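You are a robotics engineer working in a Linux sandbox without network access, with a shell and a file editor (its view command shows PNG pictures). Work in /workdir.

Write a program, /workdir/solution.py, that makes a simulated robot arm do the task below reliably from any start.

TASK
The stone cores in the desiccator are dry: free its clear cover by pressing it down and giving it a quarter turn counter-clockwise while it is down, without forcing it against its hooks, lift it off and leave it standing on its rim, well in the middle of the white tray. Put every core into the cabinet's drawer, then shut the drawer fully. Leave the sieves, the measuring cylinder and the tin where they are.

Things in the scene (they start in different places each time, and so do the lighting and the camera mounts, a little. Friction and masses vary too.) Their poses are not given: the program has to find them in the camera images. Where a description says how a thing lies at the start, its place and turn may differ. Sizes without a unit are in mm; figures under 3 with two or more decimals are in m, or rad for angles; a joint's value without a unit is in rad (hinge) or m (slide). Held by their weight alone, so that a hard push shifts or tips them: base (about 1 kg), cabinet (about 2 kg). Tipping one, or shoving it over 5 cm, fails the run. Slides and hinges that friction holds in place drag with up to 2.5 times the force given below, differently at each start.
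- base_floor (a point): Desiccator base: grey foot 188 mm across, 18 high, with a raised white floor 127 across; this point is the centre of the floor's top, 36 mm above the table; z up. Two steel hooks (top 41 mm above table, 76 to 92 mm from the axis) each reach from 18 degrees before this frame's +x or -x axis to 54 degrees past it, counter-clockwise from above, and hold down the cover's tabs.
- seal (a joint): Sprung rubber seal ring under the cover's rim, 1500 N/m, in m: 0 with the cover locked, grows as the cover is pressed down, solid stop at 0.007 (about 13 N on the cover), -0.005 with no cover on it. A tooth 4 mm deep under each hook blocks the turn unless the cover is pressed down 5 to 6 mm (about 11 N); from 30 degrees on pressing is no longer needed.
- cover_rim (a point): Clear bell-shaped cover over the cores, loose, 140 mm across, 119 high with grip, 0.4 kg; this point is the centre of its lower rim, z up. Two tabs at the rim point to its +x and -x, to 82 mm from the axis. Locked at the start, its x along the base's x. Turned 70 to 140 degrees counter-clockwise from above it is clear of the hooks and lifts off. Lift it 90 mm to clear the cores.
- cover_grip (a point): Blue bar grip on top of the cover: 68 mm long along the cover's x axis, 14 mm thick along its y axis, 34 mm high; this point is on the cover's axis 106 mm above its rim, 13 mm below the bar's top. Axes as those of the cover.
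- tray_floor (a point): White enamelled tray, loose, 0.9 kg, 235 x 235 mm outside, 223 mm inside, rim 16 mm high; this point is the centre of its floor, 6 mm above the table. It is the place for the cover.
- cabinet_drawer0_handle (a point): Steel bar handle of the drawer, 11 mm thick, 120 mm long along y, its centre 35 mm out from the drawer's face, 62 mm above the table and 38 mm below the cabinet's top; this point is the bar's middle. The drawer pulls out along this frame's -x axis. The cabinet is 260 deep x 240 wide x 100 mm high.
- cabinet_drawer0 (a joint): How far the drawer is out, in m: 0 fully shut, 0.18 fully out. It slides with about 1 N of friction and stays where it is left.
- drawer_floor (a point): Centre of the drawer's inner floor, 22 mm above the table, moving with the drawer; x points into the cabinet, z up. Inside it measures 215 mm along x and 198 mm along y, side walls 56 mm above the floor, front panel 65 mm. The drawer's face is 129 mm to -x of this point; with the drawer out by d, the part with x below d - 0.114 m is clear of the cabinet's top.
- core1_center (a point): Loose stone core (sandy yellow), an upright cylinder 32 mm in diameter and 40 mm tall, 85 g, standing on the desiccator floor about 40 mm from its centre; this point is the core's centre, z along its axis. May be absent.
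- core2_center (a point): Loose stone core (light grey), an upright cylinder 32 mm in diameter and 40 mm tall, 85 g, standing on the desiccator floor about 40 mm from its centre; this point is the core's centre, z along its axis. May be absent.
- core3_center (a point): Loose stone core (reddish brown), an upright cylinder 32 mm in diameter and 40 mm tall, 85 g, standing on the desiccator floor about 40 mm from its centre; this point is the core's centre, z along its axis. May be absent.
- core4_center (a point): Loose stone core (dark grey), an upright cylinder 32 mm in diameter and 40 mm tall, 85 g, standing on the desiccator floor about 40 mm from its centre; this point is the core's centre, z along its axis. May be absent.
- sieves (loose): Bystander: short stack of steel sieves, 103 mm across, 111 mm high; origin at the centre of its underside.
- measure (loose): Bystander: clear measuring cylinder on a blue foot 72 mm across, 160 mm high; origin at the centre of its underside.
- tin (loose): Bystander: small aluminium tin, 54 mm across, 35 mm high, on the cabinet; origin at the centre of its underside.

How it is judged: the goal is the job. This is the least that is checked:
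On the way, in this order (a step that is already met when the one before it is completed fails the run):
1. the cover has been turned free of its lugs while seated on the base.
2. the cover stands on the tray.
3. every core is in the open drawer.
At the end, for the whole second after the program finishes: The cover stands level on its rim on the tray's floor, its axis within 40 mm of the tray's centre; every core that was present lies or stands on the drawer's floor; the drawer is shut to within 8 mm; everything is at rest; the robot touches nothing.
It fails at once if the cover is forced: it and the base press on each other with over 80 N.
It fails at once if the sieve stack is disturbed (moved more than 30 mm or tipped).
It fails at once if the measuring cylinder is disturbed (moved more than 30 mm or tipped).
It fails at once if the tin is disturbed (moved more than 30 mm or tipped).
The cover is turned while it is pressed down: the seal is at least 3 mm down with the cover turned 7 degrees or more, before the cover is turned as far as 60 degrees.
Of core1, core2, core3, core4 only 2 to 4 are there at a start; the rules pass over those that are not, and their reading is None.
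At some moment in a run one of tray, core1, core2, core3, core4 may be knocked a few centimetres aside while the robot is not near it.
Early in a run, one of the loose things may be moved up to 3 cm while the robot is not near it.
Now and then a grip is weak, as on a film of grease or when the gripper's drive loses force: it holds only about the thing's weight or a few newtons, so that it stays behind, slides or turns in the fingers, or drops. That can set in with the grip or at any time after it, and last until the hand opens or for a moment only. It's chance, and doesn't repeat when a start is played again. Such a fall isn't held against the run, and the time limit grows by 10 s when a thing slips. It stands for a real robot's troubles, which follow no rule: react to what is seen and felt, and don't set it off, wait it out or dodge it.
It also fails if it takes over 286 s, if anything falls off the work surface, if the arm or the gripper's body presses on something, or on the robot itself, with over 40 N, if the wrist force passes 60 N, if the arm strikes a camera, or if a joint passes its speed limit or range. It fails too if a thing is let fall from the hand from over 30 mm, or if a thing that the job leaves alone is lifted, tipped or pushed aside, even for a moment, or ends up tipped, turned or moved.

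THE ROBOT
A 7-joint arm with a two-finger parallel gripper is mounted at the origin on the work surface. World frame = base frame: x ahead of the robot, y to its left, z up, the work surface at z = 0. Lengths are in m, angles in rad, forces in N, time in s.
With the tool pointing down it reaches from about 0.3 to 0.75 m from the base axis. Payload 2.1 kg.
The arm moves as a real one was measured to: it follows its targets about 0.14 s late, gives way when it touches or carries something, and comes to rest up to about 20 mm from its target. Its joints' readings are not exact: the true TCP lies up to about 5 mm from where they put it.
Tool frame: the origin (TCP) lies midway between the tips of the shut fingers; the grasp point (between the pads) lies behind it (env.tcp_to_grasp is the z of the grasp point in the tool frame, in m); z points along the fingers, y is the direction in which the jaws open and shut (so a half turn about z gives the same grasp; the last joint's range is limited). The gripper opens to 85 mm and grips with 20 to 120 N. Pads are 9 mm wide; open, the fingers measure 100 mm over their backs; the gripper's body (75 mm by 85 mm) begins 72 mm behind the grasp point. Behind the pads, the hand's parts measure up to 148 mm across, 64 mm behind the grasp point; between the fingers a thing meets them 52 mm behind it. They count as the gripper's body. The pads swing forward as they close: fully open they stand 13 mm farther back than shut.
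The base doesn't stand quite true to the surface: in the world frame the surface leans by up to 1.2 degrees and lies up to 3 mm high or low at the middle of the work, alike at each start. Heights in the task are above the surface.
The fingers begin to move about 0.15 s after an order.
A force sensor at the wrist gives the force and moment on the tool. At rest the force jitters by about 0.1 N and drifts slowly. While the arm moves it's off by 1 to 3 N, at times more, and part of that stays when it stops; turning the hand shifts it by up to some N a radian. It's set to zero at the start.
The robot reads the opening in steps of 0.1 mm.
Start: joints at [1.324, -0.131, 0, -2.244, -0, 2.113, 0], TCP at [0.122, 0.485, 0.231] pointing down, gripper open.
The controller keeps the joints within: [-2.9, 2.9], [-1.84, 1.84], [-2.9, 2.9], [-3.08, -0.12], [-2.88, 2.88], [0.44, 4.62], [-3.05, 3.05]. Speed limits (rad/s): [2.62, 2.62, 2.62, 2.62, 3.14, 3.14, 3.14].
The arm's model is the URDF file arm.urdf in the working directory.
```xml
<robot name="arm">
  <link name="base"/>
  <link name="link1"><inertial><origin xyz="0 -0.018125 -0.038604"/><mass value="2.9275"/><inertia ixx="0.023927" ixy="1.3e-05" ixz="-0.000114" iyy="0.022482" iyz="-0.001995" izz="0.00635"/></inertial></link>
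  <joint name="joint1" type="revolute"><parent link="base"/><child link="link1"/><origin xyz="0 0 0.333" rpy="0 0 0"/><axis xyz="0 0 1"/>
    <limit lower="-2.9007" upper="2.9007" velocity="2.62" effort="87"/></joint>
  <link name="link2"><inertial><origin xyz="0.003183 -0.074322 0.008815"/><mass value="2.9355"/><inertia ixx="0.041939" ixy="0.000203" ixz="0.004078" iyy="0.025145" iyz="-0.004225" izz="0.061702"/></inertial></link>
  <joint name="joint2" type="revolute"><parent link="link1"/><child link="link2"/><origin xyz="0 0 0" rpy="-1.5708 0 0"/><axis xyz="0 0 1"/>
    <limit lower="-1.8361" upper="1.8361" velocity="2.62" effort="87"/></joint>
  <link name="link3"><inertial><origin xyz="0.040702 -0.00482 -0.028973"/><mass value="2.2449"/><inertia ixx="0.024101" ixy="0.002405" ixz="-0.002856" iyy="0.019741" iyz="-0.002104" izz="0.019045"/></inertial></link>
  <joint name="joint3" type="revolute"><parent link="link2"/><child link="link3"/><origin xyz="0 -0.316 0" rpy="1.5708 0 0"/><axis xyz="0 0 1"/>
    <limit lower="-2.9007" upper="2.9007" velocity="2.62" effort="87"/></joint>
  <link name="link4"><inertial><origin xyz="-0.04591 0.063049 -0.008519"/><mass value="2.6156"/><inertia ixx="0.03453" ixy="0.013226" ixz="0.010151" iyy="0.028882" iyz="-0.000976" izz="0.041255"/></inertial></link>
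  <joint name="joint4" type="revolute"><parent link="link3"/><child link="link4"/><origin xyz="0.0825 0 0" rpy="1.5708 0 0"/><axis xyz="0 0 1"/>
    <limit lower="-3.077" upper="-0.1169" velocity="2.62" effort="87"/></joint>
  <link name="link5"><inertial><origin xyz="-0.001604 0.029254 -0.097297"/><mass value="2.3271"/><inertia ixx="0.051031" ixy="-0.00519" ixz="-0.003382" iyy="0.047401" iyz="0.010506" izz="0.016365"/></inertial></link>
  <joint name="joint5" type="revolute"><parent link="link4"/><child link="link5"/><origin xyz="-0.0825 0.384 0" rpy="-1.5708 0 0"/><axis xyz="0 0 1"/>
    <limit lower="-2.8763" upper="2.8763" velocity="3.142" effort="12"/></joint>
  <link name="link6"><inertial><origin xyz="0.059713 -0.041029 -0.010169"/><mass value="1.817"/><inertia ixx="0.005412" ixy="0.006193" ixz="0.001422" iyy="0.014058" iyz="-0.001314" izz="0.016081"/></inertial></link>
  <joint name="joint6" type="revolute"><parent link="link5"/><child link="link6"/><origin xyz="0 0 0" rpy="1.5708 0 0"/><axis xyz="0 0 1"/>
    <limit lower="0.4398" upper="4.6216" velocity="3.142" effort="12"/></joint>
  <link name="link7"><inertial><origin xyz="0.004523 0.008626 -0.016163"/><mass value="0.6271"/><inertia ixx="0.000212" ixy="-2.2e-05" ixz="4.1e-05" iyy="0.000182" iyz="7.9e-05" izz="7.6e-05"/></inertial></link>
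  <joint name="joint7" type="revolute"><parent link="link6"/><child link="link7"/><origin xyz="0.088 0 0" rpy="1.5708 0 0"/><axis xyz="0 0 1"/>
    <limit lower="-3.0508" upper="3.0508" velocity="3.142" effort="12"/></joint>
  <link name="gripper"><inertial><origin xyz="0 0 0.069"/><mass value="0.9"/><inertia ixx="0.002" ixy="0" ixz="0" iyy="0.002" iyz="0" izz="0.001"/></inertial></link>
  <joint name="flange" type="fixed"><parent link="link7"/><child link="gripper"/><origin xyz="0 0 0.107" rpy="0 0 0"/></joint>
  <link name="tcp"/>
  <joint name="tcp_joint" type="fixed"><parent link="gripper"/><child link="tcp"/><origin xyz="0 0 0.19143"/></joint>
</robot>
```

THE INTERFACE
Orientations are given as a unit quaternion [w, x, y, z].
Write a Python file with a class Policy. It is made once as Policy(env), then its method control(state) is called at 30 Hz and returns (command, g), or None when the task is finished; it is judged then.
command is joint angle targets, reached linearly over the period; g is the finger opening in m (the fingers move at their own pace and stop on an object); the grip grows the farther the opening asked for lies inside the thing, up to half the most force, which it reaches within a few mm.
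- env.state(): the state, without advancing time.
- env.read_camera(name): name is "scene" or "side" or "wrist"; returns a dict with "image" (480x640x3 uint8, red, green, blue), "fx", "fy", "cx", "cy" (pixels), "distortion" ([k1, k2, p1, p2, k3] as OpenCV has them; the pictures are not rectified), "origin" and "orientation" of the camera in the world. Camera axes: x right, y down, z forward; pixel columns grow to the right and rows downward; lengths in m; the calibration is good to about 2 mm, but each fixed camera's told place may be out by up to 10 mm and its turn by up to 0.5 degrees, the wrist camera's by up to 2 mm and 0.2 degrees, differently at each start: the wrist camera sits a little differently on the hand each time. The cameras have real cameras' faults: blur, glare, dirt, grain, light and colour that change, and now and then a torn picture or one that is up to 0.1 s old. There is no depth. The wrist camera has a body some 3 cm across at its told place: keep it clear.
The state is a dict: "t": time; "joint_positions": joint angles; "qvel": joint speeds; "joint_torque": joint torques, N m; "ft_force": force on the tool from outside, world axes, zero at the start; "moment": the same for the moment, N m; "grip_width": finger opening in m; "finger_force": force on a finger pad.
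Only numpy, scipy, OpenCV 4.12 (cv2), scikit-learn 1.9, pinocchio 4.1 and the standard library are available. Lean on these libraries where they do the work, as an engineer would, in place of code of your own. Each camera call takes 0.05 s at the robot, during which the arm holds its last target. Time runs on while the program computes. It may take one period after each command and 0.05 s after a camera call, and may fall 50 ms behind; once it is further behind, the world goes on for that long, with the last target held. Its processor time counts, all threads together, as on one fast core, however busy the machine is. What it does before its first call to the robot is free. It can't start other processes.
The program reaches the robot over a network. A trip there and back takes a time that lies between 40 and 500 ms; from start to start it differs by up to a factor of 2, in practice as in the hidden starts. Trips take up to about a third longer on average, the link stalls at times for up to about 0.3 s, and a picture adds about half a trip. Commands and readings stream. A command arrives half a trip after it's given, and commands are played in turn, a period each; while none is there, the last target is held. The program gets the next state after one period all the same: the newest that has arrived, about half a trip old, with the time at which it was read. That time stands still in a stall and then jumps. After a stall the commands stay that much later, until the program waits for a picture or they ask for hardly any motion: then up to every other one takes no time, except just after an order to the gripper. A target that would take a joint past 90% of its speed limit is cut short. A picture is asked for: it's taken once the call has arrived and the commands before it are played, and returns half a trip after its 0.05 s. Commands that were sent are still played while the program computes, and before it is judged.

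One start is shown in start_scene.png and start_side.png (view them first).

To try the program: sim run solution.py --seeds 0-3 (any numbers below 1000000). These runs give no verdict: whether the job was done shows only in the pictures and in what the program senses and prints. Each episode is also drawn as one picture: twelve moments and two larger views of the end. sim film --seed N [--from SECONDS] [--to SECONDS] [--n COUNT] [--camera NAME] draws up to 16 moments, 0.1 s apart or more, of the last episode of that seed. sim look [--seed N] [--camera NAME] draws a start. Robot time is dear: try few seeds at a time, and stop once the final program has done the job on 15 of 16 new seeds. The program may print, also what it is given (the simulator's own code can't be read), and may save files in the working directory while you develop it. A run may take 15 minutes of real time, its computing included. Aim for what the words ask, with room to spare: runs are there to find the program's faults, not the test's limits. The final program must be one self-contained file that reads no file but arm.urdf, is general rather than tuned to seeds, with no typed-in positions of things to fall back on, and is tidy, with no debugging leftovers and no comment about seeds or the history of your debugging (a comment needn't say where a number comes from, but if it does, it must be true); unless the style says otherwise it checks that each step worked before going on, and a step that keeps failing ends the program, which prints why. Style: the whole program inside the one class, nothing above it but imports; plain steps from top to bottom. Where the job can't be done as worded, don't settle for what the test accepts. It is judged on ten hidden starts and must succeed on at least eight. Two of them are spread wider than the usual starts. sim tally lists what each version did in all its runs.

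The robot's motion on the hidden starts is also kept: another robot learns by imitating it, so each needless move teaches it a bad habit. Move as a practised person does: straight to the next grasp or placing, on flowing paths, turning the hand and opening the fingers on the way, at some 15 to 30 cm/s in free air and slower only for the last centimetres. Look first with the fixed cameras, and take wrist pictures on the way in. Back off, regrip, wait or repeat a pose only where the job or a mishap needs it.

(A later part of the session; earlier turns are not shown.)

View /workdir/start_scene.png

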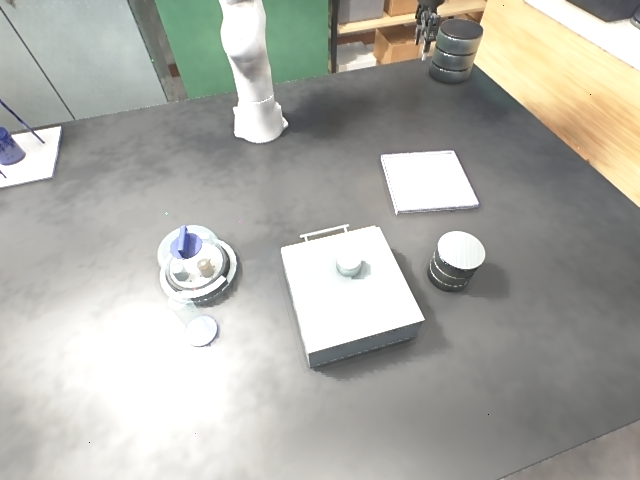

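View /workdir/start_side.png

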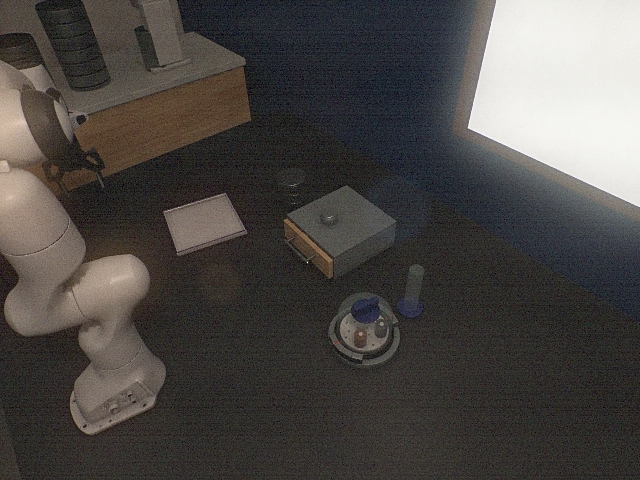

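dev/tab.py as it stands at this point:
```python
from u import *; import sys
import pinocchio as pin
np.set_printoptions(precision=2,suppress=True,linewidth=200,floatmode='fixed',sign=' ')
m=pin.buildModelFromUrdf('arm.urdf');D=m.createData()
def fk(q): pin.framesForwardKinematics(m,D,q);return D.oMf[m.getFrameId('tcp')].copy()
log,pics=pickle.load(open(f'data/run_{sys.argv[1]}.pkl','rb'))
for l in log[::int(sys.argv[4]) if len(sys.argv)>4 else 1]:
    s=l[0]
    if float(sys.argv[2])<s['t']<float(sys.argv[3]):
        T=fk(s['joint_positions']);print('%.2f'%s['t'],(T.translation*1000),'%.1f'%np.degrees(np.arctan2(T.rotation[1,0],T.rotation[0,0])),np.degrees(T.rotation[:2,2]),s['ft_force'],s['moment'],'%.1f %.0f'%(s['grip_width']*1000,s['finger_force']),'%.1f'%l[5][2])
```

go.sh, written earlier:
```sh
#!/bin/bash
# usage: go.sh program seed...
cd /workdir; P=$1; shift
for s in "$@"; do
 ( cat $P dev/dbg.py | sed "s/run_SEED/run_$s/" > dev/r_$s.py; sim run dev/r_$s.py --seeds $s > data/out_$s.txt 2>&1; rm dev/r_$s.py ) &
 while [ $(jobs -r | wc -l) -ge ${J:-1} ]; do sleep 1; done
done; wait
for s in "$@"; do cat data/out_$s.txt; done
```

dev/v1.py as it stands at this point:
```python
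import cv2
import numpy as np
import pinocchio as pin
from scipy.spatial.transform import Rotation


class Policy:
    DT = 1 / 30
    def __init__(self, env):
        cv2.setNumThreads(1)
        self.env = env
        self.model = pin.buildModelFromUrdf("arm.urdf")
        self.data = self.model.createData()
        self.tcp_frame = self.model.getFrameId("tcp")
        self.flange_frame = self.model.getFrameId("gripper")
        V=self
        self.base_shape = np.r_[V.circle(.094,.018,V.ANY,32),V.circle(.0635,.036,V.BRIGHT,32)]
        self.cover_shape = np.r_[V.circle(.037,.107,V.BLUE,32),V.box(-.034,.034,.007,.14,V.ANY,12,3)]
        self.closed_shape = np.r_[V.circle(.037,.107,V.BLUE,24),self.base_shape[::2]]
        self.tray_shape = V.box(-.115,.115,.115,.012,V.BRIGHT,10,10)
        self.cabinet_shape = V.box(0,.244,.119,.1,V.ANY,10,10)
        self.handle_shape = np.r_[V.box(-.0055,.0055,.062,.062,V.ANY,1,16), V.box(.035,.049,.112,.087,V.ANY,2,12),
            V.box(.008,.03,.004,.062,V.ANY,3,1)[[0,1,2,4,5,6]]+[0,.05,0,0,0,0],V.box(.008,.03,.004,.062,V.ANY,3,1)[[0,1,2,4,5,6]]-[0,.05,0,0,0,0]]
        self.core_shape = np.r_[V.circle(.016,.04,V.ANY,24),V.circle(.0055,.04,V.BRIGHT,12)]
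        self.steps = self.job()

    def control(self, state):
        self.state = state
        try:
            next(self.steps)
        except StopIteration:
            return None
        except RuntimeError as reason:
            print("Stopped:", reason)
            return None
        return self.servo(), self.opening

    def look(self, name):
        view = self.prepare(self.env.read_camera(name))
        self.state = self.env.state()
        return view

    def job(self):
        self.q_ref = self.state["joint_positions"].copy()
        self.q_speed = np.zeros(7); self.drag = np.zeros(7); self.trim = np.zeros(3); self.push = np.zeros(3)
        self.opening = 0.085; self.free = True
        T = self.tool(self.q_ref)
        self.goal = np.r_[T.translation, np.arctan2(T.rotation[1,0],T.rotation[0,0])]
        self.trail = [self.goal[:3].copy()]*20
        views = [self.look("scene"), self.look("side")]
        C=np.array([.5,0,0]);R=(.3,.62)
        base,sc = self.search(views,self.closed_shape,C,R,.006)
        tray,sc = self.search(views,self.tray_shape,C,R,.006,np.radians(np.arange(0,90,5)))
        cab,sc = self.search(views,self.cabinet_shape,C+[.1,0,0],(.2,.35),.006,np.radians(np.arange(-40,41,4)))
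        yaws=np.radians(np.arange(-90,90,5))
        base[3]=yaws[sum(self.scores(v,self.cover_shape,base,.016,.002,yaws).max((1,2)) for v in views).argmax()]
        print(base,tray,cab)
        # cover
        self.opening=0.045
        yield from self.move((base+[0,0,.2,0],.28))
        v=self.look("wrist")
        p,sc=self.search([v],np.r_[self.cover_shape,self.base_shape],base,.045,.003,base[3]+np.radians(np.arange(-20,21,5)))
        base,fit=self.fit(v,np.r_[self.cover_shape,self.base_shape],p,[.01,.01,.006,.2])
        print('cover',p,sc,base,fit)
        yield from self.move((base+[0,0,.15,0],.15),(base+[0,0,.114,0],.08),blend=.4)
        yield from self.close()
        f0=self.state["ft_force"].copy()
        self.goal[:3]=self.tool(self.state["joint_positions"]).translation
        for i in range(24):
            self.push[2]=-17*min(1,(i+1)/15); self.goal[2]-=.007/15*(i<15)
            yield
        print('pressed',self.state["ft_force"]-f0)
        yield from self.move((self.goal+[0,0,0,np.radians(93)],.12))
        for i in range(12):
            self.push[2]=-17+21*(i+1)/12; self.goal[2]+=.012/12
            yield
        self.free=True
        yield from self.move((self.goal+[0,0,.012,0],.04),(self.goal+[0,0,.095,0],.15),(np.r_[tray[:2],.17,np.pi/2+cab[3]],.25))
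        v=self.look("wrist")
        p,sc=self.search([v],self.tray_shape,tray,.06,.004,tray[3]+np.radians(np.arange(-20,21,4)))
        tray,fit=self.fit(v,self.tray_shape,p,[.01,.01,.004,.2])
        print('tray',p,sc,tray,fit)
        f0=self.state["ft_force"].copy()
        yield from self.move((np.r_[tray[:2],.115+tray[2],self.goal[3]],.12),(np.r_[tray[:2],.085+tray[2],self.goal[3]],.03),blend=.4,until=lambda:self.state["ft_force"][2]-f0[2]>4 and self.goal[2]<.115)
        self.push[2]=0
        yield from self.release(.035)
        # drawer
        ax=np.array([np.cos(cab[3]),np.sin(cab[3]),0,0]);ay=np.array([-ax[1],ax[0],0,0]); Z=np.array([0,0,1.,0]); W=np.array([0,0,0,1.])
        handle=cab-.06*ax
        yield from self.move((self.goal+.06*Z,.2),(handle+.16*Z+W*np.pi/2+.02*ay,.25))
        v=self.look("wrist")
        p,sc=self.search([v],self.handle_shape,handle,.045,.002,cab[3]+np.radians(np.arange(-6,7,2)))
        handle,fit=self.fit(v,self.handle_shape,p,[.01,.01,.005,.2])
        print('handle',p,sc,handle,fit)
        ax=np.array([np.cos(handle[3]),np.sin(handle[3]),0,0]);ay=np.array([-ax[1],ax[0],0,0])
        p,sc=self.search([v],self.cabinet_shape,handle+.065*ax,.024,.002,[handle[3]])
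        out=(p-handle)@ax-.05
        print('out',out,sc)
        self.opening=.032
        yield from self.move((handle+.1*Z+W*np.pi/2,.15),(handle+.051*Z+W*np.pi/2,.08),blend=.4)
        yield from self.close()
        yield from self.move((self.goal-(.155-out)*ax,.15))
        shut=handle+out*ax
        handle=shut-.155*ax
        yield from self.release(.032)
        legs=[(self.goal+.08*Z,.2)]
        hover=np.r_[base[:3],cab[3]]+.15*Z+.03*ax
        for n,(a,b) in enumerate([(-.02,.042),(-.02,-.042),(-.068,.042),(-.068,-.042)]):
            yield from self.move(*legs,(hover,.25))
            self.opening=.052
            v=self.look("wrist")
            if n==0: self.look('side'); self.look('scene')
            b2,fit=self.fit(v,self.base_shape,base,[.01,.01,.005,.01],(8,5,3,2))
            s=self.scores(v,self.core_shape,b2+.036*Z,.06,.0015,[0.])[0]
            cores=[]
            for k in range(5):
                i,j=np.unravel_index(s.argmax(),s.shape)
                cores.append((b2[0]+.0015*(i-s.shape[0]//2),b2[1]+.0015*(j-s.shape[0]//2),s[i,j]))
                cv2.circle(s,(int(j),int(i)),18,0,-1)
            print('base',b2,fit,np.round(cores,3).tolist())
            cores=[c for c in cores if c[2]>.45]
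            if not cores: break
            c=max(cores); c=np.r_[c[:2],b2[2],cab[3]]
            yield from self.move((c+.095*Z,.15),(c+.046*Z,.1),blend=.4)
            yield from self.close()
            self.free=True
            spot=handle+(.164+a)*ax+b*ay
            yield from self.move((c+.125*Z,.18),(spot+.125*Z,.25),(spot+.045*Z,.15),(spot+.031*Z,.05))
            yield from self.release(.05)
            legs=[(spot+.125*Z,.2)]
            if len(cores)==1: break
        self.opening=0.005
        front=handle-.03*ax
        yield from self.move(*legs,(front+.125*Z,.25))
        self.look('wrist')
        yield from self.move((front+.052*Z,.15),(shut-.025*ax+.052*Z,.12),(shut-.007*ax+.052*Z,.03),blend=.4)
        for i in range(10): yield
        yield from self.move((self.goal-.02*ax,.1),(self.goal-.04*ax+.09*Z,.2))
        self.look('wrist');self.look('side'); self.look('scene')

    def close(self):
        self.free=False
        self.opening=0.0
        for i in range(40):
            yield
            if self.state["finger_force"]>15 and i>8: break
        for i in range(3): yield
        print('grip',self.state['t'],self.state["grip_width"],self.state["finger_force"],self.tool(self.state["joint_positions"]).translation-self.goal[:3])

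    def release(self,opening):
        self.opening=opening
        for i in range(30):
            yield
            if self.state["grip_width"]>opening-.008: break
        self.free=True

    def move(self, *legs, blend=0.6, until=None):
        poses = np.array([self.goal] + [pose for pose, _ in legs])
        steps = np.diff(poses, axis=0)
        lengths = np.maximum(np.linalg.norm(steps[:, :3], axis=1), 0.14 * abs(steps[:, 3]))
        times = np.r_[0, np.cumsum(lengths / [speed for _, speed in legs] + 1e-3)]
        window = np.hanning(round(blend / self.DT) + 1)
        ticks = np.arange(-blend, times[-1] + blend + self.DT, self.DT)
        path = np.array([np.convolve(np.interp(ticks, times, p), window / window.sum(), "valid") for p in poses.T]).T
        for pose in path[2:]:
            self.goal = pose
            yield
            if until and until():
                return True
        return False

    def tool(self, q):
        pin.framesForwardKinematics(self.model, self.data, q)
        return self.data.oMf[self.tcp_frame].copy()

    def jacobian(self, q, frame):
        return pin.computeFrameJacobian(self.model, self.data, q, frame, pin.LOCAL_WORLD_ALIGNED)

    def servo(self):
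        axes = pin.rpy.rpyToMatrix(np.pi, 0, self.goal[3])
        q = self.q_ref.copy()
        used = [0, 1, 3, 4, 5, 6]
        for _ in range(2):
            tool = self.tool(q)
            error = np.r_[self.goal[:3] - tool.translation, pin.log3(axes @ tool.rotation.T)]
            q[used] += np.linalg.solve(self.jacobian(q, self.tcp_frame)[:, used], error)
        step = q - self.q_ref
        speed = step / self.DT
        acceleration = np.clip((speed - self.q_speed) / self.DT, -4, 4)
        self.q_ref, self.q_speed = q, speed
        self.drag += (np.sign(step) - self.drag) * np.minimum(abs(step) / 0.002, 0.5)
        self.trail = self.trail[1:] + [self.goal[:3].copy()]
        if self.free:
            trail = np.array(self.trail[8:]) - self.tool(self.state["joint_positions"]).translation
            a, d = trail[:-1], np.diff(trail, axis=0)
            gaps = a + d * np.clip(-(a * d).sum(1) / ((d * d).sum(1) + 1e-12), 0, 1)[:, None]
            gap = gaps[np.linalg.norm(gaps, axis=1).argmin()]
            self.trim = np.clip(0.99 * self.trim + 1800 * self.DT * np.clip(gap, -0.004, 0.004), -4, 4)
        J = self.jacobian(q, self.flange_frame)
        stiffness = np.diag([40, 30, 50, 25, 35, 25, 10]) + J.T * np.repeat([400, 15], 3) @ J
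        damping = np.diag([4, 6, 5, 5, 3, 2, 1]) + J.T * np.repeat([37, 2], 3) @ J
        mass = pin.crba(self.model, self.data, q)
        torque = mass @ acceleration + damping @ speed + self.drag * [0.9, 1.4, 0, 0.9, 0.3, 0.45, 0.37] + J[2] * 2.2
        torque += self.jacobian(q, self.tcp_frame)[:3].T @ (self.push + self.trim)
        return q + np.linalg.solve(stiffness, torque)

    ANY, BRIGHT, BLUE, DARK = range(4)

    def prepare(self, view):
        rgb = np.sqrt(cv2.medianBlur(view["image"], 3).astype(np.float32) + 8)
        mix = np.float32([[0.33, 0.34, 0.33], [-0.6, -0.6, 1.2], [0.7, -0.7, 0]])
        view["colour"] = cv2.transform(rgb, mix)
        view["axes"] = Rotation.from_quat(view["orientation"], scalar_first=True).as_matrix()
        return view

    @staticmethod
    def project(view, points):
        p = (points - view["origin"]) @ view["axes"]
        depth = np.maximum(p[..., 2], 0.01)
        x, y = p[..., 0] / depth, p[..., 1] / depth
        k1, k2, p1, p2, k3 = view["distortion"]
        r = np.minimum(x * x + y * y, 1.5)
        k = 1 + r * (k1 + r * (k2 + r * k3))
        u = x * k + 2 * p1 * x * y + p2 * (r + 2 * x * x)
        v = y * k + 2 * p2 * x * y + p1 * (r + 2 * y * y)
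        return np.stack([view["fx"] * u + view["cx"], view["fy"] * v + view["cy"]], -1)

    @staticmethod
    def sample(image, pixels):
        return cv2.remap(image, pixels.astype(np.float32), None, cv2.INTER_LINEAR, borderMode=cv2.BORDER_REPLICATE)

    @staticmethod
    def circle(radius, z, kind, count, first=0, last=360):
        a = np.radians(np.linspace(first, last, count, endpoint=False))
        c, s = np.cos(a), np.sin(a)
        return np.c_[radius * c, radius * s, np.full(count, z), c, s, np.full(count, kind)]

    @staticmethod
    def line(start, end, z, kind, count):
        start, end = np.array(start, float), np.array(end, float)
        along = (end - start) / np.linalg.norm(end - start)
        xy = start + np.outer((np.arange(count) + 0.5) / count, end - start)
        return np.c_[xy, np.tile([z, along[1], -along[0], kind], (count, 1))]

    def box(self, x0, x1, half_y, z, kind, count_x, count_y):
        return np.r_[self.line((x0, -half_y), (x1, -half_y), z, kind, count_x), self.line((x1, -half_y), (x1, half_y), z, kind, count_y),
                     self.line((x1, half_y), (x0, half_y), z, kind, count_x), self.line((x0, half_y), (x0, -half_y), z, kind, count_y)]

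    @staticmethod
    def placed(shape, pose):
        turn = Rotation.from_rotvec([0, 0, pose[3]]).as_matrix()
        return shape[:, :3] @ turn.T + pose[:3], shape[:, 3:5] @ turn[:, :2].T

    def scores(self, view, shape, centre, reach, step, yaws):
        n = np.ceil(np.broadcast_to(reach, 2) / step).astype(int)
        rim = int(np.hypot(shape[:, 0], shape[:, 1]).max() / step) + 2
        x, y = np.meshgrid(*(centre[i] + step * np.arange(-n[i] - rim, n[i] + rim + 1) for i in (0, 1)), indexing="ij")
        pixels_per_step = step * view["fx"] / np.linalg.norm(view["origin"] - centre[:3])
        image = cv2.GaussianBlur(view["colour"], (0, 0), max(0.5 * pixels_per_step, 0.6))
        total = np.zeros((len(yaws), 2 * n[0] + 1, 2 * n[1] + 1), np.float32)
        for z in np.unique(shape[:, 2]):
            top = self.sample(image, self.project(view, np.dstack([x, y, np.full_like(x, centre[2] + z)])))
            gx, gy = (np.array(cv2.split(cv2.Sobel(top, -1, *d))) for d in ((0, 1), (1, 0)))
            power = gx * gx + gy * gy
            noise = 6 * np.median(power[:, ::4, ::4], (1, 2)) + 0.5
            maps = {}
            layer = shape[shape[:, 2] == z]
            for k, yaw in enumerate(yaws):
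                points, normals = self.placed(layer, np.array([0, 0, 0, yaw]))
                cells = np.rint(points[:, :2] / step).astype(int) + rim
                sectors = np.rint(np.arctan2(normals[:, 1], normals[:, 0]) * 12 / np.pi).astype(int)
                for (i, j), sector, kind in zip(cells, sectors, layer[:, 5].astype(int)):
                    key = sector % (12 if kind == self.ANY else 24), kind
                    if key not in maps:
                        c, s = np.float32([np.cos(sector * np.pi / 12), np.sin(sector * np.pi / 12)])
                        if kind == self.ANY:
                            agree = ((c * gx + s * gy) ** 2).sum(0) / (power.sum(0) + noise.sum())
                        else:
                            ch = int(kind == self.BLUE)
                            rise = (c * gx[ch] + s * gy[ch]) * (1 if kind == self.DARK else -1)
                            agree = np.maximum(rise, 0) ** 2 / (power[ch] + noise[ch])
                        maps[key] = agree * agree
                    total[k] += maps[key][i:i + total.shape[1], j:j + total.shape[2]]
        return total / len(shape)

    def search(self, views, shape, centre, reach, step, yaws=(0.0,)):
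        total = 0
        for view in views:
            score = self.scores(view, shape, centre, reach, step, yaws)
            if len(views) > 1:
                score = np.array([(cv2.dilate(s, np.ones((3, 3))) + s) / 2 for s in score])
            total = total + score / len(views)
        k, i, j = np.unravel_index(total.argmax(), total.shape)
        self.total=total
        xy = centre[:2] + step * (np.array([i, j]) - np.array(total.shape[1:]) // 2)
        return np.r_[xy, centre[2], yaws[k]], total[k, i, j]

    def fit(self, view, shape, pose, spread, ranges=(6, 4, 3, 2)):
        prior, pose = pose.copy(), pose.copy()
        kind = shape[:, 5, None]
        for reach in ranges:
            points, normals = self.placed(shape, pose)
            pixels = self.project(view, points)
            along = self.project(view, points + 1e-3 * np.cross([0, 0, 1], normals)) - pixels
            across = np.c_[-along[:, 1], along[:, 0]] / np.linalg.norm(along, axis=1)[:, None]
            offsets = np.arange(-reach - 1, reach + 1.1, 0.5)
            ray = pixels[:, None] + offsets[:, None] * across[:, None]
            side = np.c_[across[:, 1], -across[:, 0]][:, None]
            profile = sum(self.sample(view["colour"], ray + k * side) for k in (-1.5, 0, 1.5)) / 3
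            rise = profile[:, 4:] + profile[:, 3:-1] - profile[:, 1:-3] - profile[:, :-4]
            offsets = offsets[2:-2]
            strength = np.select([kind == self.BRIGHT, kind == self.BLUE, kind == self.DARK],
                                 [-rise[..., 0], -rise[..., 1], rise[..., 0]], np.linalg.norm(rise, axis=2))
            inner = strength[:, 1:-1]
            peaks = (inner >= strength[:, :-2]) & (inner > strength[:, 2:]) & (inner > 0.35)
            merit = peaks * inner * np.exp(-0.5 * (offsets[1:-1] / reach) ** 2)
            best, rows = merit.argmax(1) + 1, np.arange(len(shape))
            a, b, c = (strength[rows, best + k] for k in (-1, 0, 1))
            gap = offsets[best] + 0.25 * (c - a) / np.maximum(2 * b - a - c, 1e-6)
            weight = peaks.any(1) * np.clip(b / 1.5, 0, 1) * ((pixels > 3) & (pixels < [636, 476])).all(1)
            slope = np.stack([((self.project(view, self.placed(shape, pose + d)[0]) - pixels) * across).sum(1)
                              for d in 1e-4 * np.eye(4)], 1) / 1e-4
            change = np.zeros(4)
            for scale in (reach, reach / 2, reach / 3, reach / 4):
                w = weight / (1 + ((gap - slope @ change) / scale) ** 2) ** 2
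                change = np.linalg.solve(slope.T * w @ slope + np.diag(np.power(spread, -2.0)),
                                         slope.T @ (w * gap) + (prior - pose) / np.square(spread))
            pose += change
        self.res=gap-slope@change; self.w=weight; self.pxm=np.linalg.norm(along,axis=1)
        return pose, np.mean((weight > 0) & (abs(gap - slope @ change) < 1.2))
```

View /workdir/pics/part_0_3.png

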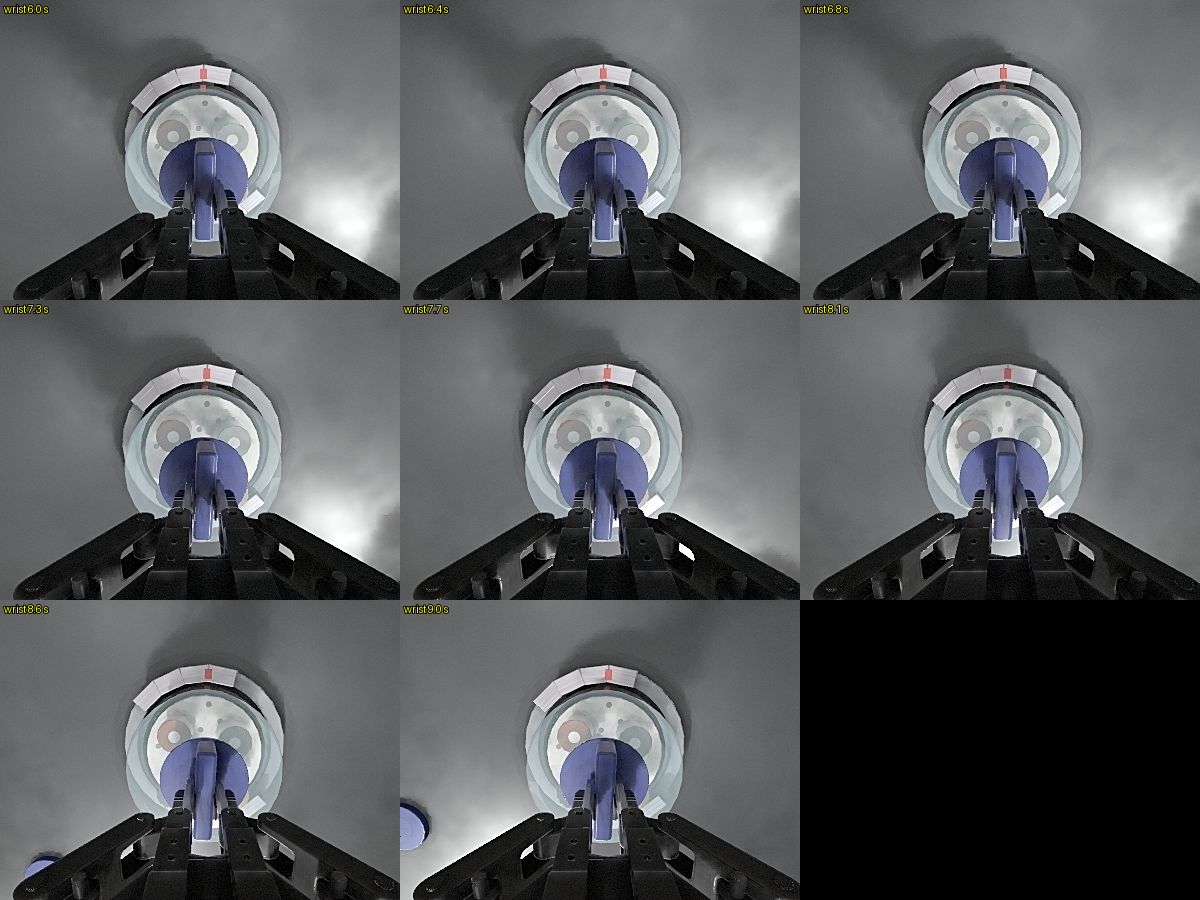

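```bash
cd /workdir; python - <<'E'
s=open('dev/v1.py').read()
a=s.index("        for i in range(24):");b=s.index("    def close(self)")
s=s[:a]+'''        z0=self.goal[2]; y0=self.goal[3]
        for F in [6,12,14,26]:
            for i in range(50):
                self.push[2]-=np.clip(.1*(F-self.state["ft_force"][2]),-.4,.4)
                yield
            self.look('wrist')
            yield from self.move((self.goal+[0,0,0,np.radians(12)],.03),blend=.3)
            self.look('wrist')
            yield from self.move((self.goal-[0,0,0,np.radians(12)],.03),blend=.3)
            self.look('wrist')

'''+s[b:]
open('dev/x1.py','w').write(s)
E
dev/go.sh dev/x1.py 3; python dev/show.py 3 5 100; python dev/tab.py 3 6 30 6 | cut -c1-140
```

View /workdir/pics/o.png

```text
seed 3: ran (25.95 s, 0.12 s of it while the program computed)
  peaks (forces smoothed over 0.04 s; joint_speed as a share of its limit): {'wrist_N': 27.25, 'joint_speed': 0.37}
  printed:
    [ 0.464  -0.378   0.      0.0873] [0.374  0.252  0.     1.3963] [0.57  0.072 0.    0.   ]
    cover [ 0.461  -0.375   0.      0.0873] 0.6503866 [ 0.4613 -0.3744  0.007   0.105 ] 0.4444444444444444
    grip 6.075 0.011658 61.41241329730292 [ 0.0024 -0.0002 -0.0008]
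seed 3 drawn, picture: /workdir/pics/film_29_3.png
1 run
6.10 [ 463.74 -374.62  120.18] 6.3 [ 0.12 -0.07] [-2.28  1.65  3.81] [ 0.48  0.73 -0.03] 11.7 61 -0.4
6.31 [ 464.36 -374.45  120.12] 6.3 [ 0.12 -0.07] [-2.46  0.94  3.85] [ 0.25  0.75 -0.07] 11.7 61 -1.6
6.51 [ 464.33 -374.43  120.10] 6.3 [ 0.11 -0.07] [-2.34  0.75  4.04] [ 0.22  0.70 -0.06] 11.7 61 -2.8
6.71 [ 464.29 -374.41  120.09] 6.3 [ 0.11 -0.06] [-2.21  0.69  4.05] [ 0.18  0.64 -0.06] 11.7 61 -3.9
6.91 [ 464.25 -374.33  119.94] 6.3 [ 0.09 -0.05] [-1.90  0.43  4.39] [ 0.10  0.55 -0.05] 11.7 61 -5.0
7.11 [ 464.11 -374.24  119.46] 6.3 [ 0.06 -0.02] [-1.28 -0.29  4.90] [-0.11  0.32 -0.06] 11.7 62 -5.8
7.31 [ 464.03 -374.18  119.23] 6.3 [ 0.04 -0.01] [-0.96 -0.86  5.05] [-0.22  0.19 -0.06] 11.7 62 -6.4
7.51 [ 463.98 -374.17  119.07] 6.3 [ 0.03  0.00] [-0.79 -0.97  5.21] [-0.29  0.13 -0.05] 11.7 62 -6.9
7.70 [ 463.92 -374.12  118.88] 6.3 [ 0.01  0.01] [-0.35 -1.32  5.67] [-0.40  0.01 -0.06] 11.7 62 -7.2
8.07 [ 463.91 -374.08  118.77] 6.3 [ 0.00  0.02] [-0.07 -1.38  5.72] [-0.46 -0.06 -0.05] 11.7 62 -7.2
8.27 [ 463.90 -374.08  118.74] 7.7 [ 0.00  0.02] [-0.49 -0.89  5.98] [-0.32  0.06 -0.31] 11.7 62 -7.2
8.47 [ 463.87 -374.07  118.64] 10.0 [-0.01  0.03] [-0.11 -0.58  5.94] [-0.17  0.04 -0.36] 11.7 62 -7.2
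8.67 [ 463.87 -374.04  118.60] 12.3 [-0.01  0.03] [ 0.06 -0.24  6.09] [-0.09 -0.03 -0.39] 11.7 63 -7.2
8.87 [ 463.86 -374.05  118.62] 14.7 [-0.01  0.03] [-0.26 -0.54  5.59] [-0.07 -0.03 -0.40] 11.7 63 -7.2
9.07 [ 463.88 -374.03  118.63] 17.0 [-0.01  0.03] [ 0.40  0.06  5.87] [-0.04 -0.03 -0.38] 11.7 63 -7.2
9.41 [ 463.88 -374.05  118.62] 17.4 [-0.01  0.03] [ 0.03 -0.26  5.89] [-0.01 -0.02 -0.40] 11.7 63 -7.2
9.60 [ 463.85 -374.06  118.61] 16.7 [-0.01  0.03] [ 0.08 -0.61  6.15] [-0.08 -0.08 -0.18] 11.7 62 -7.2
9.81 [ 463.88 -374.04  118.62] 14.7 [-0.01  0.03] [ 0.38 -0.81  5.78] [-0.14 -0.20  0.33] 11.7 62 -7.2
10.01 [ 463.88 -374.02  118.61] 12.8 [-0.01  0.03] [ 0.19 -0.86  5.79] [-0.17 -0.18  0.34] 11.7 62 -7.2
10.20 [ 463.90 -374.00  118.61] 10.5 [-0.01  0.03] [ 0.09 -0.83  5.99] [-0.22 -0.21  0.33] 11.7 62 -7.2
10.41 [ 463.94 -373.95  118.60] 7.9 [-0.01  0.03] [ 0.08 -0.99  5.28] [-0.27 -0.24  0.39] 11.7 62 -7.2
10.75 [ 463.96 -373.92  118.61] 6.9 [-0.01  0.03] [ 0.08 -0.94  5.73] [-0.31 -0.21  0.38] 11.7 62 -8.0
10.95 [ 463.91 -373.87  118.37] 6.9 [-0.03  0.04] [ 0.52 -1.13  6.31] [-0.44 -0.35  0.39] 11.7 62 -10.4
11.14 [ 463.85 -373.84  117.10] 6.9 [-0.06  0.07] [ 0.64 -1.54  7.90] [-0.50 -0.33  0.37] 11.7 63 -12.8
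11.34 [ 463.81 -373.80  115.94] 6.9 [-0.10  0.10] [ 0.41 -1.76  9.73] [-0.57 -0.33  0.39] 11.7 63 -14.5
11.55 [ 463.77 -373.78  115.13] 6.9 [-0.12  0.12] [ 0.23 -1.79 10.83] [-0.62 -0.33  0.40] 11.7 63 -15.4
11.74 [ 463.75 -373.76  114.74] 6.9 [-0.13  0.13] [ 0.25 -1.66 11.27] [-0.64 -0.32  0.39] 11.7 63 -15.9
11.95 [ 463.74 -373.74  114.52] 6.9 [-0.14  0.14] [ 0.36 -1.77 11.51] [-0.65 -0.32  0.37] 11.7 63 -16.2
12.15 [ 463.74 -373.74  114.40] 6.9 [-0.15  0.14] [ 0.21 -1.87 11.91] [-0.66 -0.32  0.38] 11.7 63 -16.4
12.35 [ 463.73 -373.74  114.35] 6.9 [-0.15  0.14] [ 0.32 -1.81 11.92] [-0.66 -0.31  0.37] 11.7 63 -16.4
12.69 [ 463.74 -373.74  114.33] 6.9 [-0.15  0.14] [ 0.27 -1.76 11.91] [-0.65 -0.32  0.38] 11.7 63 -16.4
12.89 [ 463.71 -373.72  114.24] 8.5 [-0.15  0.15] [ 0.54 -1.94 11.83] [-0.70 -0.18 -0.04] 11.7 63 -16.4
13.09 [ 463.67 -373.71  114.14] 10.2 [-0.16  0.16] [-0.07 -1.83 12.23] [-0.72 -0.06 -0.45] 11.7 64 -16.4
13.29 [ 463.63 -373.70  114.02] 11.9 [-0.17  0.16] [-0.22 -1.25 12.32] [-0.30 -0.12 -0.50] 11.7 64 -16.4
13.49 [ 463.60 -373.67  113.94] 14.2 [-0.18  0.17] [ 0.87 -0.03 12.51] [-0.14 -0.10 -0.51] 11.7 64 -16.4
13.69 [ 463.62 -373.64  113.91] 16.6 [-0.18  0.17] [-0.01 -0.36 12.79] [-0.10 -0.11 -0.51] 11.7 64 -16.4
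14.06 [ 463.59 -373.67  113.90] 17.2 [-0.18  0.17] [-0.03 -0.26 12.88] [-0.09 -0.09 -0.49] 11.7 64 -16.4
14.26 [ 463.60 -373.67  113.91] 16.3 [-0.18  0.17] [ 0.16 -0.27 12.39] [-0.15 -0.16 -0.27] 11.7 63 -16.4
14.46 [ 463.63 -373.61  113.89] 14.5 [-0.18  0.17] [ 0.49 -0.50 12.57] [-0.22 -0.31  0.21] 11.7 63 -16.4
14.66 [ 463.67 -373.59  113.91] 12.9 [-0.18  0.17] [ 0.05 -1.12 12.25] [-0.27 -0.33  0.51] 11.7 64 -16.4
14.86 [ 463.68 -373.55  113.90] 10.7 [-0.18  0.17] [ 0.11 -1.44 12.60] [-0.31 -0.32  0.50] 11.7 64 -16.4
15.06 [ 463.68 -373.57  113.91] 8.3 [-0.18  0.17] [-0.12 -1.46 12.30] [-0.34 -0.32  0.50] 11.7 64 -16.4
15.39 [ 463.69 -373.56  113.91] 7.2 [-0.18  0.17] [ 0.33 -1.02 12.60] [-0.38 -0.31  0.50] 11.7 64 -16.7
15.59 [ 463.67 -373.55  113.86] 7.2 [-0.18  0.17] [ 0.34 -1.17 12.75] [-0.39 -0.35  0.49] 11.7 64 -17.5
15.79 [ 463.64 -373.49  113.70] 7.2 [-0.19  0.18] [ 0.94 -1.30 13.23] [-0.49 -0.45  0.50] 11.7 64 -18.1
15.99 [ 463.62 -373.48  113.47] 7.2 [-0.20  0.19] [ 0.95 -1.58 13.54] [-0.52 -0.45  0.48] 11.7 64 -18.4
16.19 [ 463.63 -373.47  113.34] 7.2 [-0.21  0.19] [ 0.82 -1.58 13.81] [-0.51 -0.46  0.49] 11.7 64 -18.6
16.39 [ 463.63 -373.47  113.27] 7.2 [-0.21  0.19] [ 0.73 -1.61 14.01] [-0.53 -0.45  0.49] 11.7 64 -18.6
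16.59 [ 463.60 -373.50  113.26] 7.2 [-0.21  0.19] [ 0.73 -1.53 14.02] [-0.52 -0.44  0.49] 11.7 64 -18.6
16.79 [ 463.61 -373.47  113.24] 7.2 [-0.21  0.19] [ 0.76 -1.53 13.98] [-0.53 -0.46  0.50] 11.7 64 -18.6
16.99 [ 463.60 -373.48  113.24] 7.2 [-0.21  0.19] [ 0.80 -1.58 13.94] [-0.53 -0.45  0.49] 11.7 64 -18.7
17.33 [ 463.62 -373.47  113.23] 7.2 [-0.21  0.19] [ 0.79 -1.61 13.92] [-0.54 -0.45  0.49] 11.7 64 -18.7
17.52 [ 463.60 -373.43  113.13] 8.7 [-0.22  0.20] [ 0.24 -1.69 13.35] [-0.62 -0.28  0.09] 11.7 63 -18.7
17.73 [ 463.57 -373.42  113.04] 10.5 [-0.22  0.20] [ 0.51 -1.48 14.21] [-0.65 -0.09 -0.35] 11.7 64 -18.7
17.93 [ 463.56 -373.42  113.03] 12.1 [-0.22  0.21] [ 0.23 -0.57 14.75] [-0.34 -0.07 -0.55] 11.7 65 -18.7
18.13 [ 463.57 -373.41  113.04] 14.4 [-0.22  0.21] [ 0.42 -0.78 15.36] [-0.15 -0.12 -0.55] 11.7 65 -18.7
18.33 [ 463.59 -373.40  113.05] 16.7 [-0.22  0.20] [  0.48   0.24  15.47] [-0.10 -0.11 -0.55] 11.7 65 -18.7
18.68 [ 463.57 -373.41  113.05] 17.1 [-0.22  0.20] [ 0.55 -0.39 15.01] [-0.10 -0.09 -0.56] 11.7 65 -18.7
18.88 [ 463.56 -373.41  113.04] 16.2 [-0.22  0.20] [ 0.52 -0.10 14.51] [-0.16 -0.19 -0.30] 11.7 63 -18.7
19.08 [ 463.60 -373.38  113.05] 14.4 [-0.22  0.20] [ 0.66 -0.73 14.17] [-0.24 -0.37  0.18] 11.7 63 -18.7
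19.28 [ 463.63 -373.35  113.06] 12.8 [-0.22  0.20] [ 0.43 -1.35 14.30] [-0.32 -0.43  0.56] 11.7 64 -18.7
19.48 [ 463.63 -373.35  113.04] 10.9 [-0.22  0.20] [ 0.62 -1.05 13.95] [-0.32 -0.37  0.53] 11.7 64 -18.7
19.68 [ 463.64 -373.33  113.05] 8.4 [-0.22  0.20] [ 0.65 -0.52 14.46] [-0.36 -0.38  0.54] 11.7 64 -18.7
20.02 [ 463.65 -373.32  113.06] 7.3 [-0.22  0.20] [ 0.47 -0.69 14.12] [-0.39 -0.37  0.51] 11.7 64 -19.5
20.23 [ 463.64 -373.30  112.99] 7.3 [-0.23  0.21] [ 0.26 -0.54 15.82] [-0.33 -0.32  0.50] 11.7 64 -21.9
20.43 [ 463.62 -373.29  112.92] 7.3 [-0.23  0.21] [-0.10 -0.42 18.26] [-0.25 -0.23  0.52] 11.7 64 -24.3
20.62 [ 463.59 -373.26  112.82] 7.3 [-0.24  0.22] [-0.25 -0.26 20.60] [-0.20 -0.18  0.52] 11.7 65 -26.7
20.82 [ 463.58 -373.24  112.76] 7.3 [-0.24  0.22] [-0.51 -0.01 23.23] [-0.12 -0.11  0.51] 11.7 65 -28.8
21.02 [ 463.57 -373.21  112.69] 7.3 [-0.25  0.23] [-0.75  0.17 24.80] [-0.08 -0.05  0.53] 11.7 65 -29.8
21.23 [ 463.56 -373.21  112.67] 7.3 [-0.25  0.23] [-0.78  0.24 25.78] [-0.08 -0.03  0.50] 11.7 65 -30.2
21.43 [ 463.54 -373.22  112.65] 7.3 [-0.25  0.23] [-0.66  0.08 25.97] [-0.07 -0.04  0.51] 11.7 65 -30.3
21.62 [ 463.56 -373.22  112.67] 7.3 [-0.25  0.23] [-0.81  0.15 25.97] [-0.06 -0.03  0.52] 11.7 65 -30.3
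21.98 [ 463.58 -373.19  112.65] 7.3 [-0.25  0.23] [-0.83  0.07 25.97] [-0.11 -0.01  0.51] 11.7 65 -30.3
22.17 [ 463.58 -373.17  112.65] 8.8 [-0.25  0.23] [-1.21 -0.49 25.74] [-0.17  0.19  0.13] 11.7 64 -30.3
22.38 [ 463.57 -373.20  112.67] 10.5 [-0.25  0.23] [-1.82  0.42 26.88] [-0.16  0.41 -0.33] 11.7 65 -30.3
22.57 [ 463.58 -373.20  112.68] 12.1 [-0.25  0.23] [-2.13 -0.03 27.18] [-0.11  0.52 -0.73] 11.7 67 -30.3
22.77 [ 463.60 -373.18  112.67] 14.0 [-0.25  0.23] [  0.17   0.56  25.99] [-0.07  0.04 -0.74] 11.7 67 -30.3
22.98 [ 463.59 -373.19  112.67] 16.3 [-0.25  0.23] [  0.55   0.26  26.07] [-0.05 -0.10 -0.75] 11.7 67 -30.3
23.31 [ 463.56 -373.18  112.65] 16.7 [-0.25  0.23] [  0.64   0.14  25.96] [-0.03 -0.12 -0.75] 11.7 67 -30.3
23.52 [ 463.57 -373.18  112.65] 15.8 [-0.25  0.23] [ 0.59 -0.06 25.78] [-0.09 -0.18 -0.49] 11.7 66 -30.3
23.72 [ 463.58 -373.17  112.65] 14.0 [-0.25  0.23] [ 0.60 -0.14 25.41] [-0.19 -0.33 -0.02] 11.7 64 -30.3
23.92 [ 463.60 -373.12  112.63] 12.4 [-0.26  0.23] [ 0.66 -0.35 25.74] [-0.28 -0.43  0.37] 11.7 64 -30.3
24.12 [ 463.63 -373.10  112.63] 10.8 [-0.25  0.23] [ 0.56 -0.80 25.17] [-0.32 -0.44  0.75] 11.7 67 -30.3
24.32 [ 463.66 -373.07  112.64] 8.8 [-0.25  0.23] [ 0.69 -0.81 25.21] [-0.34 -0.41  0.72] 11.7 66 -30.3
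```

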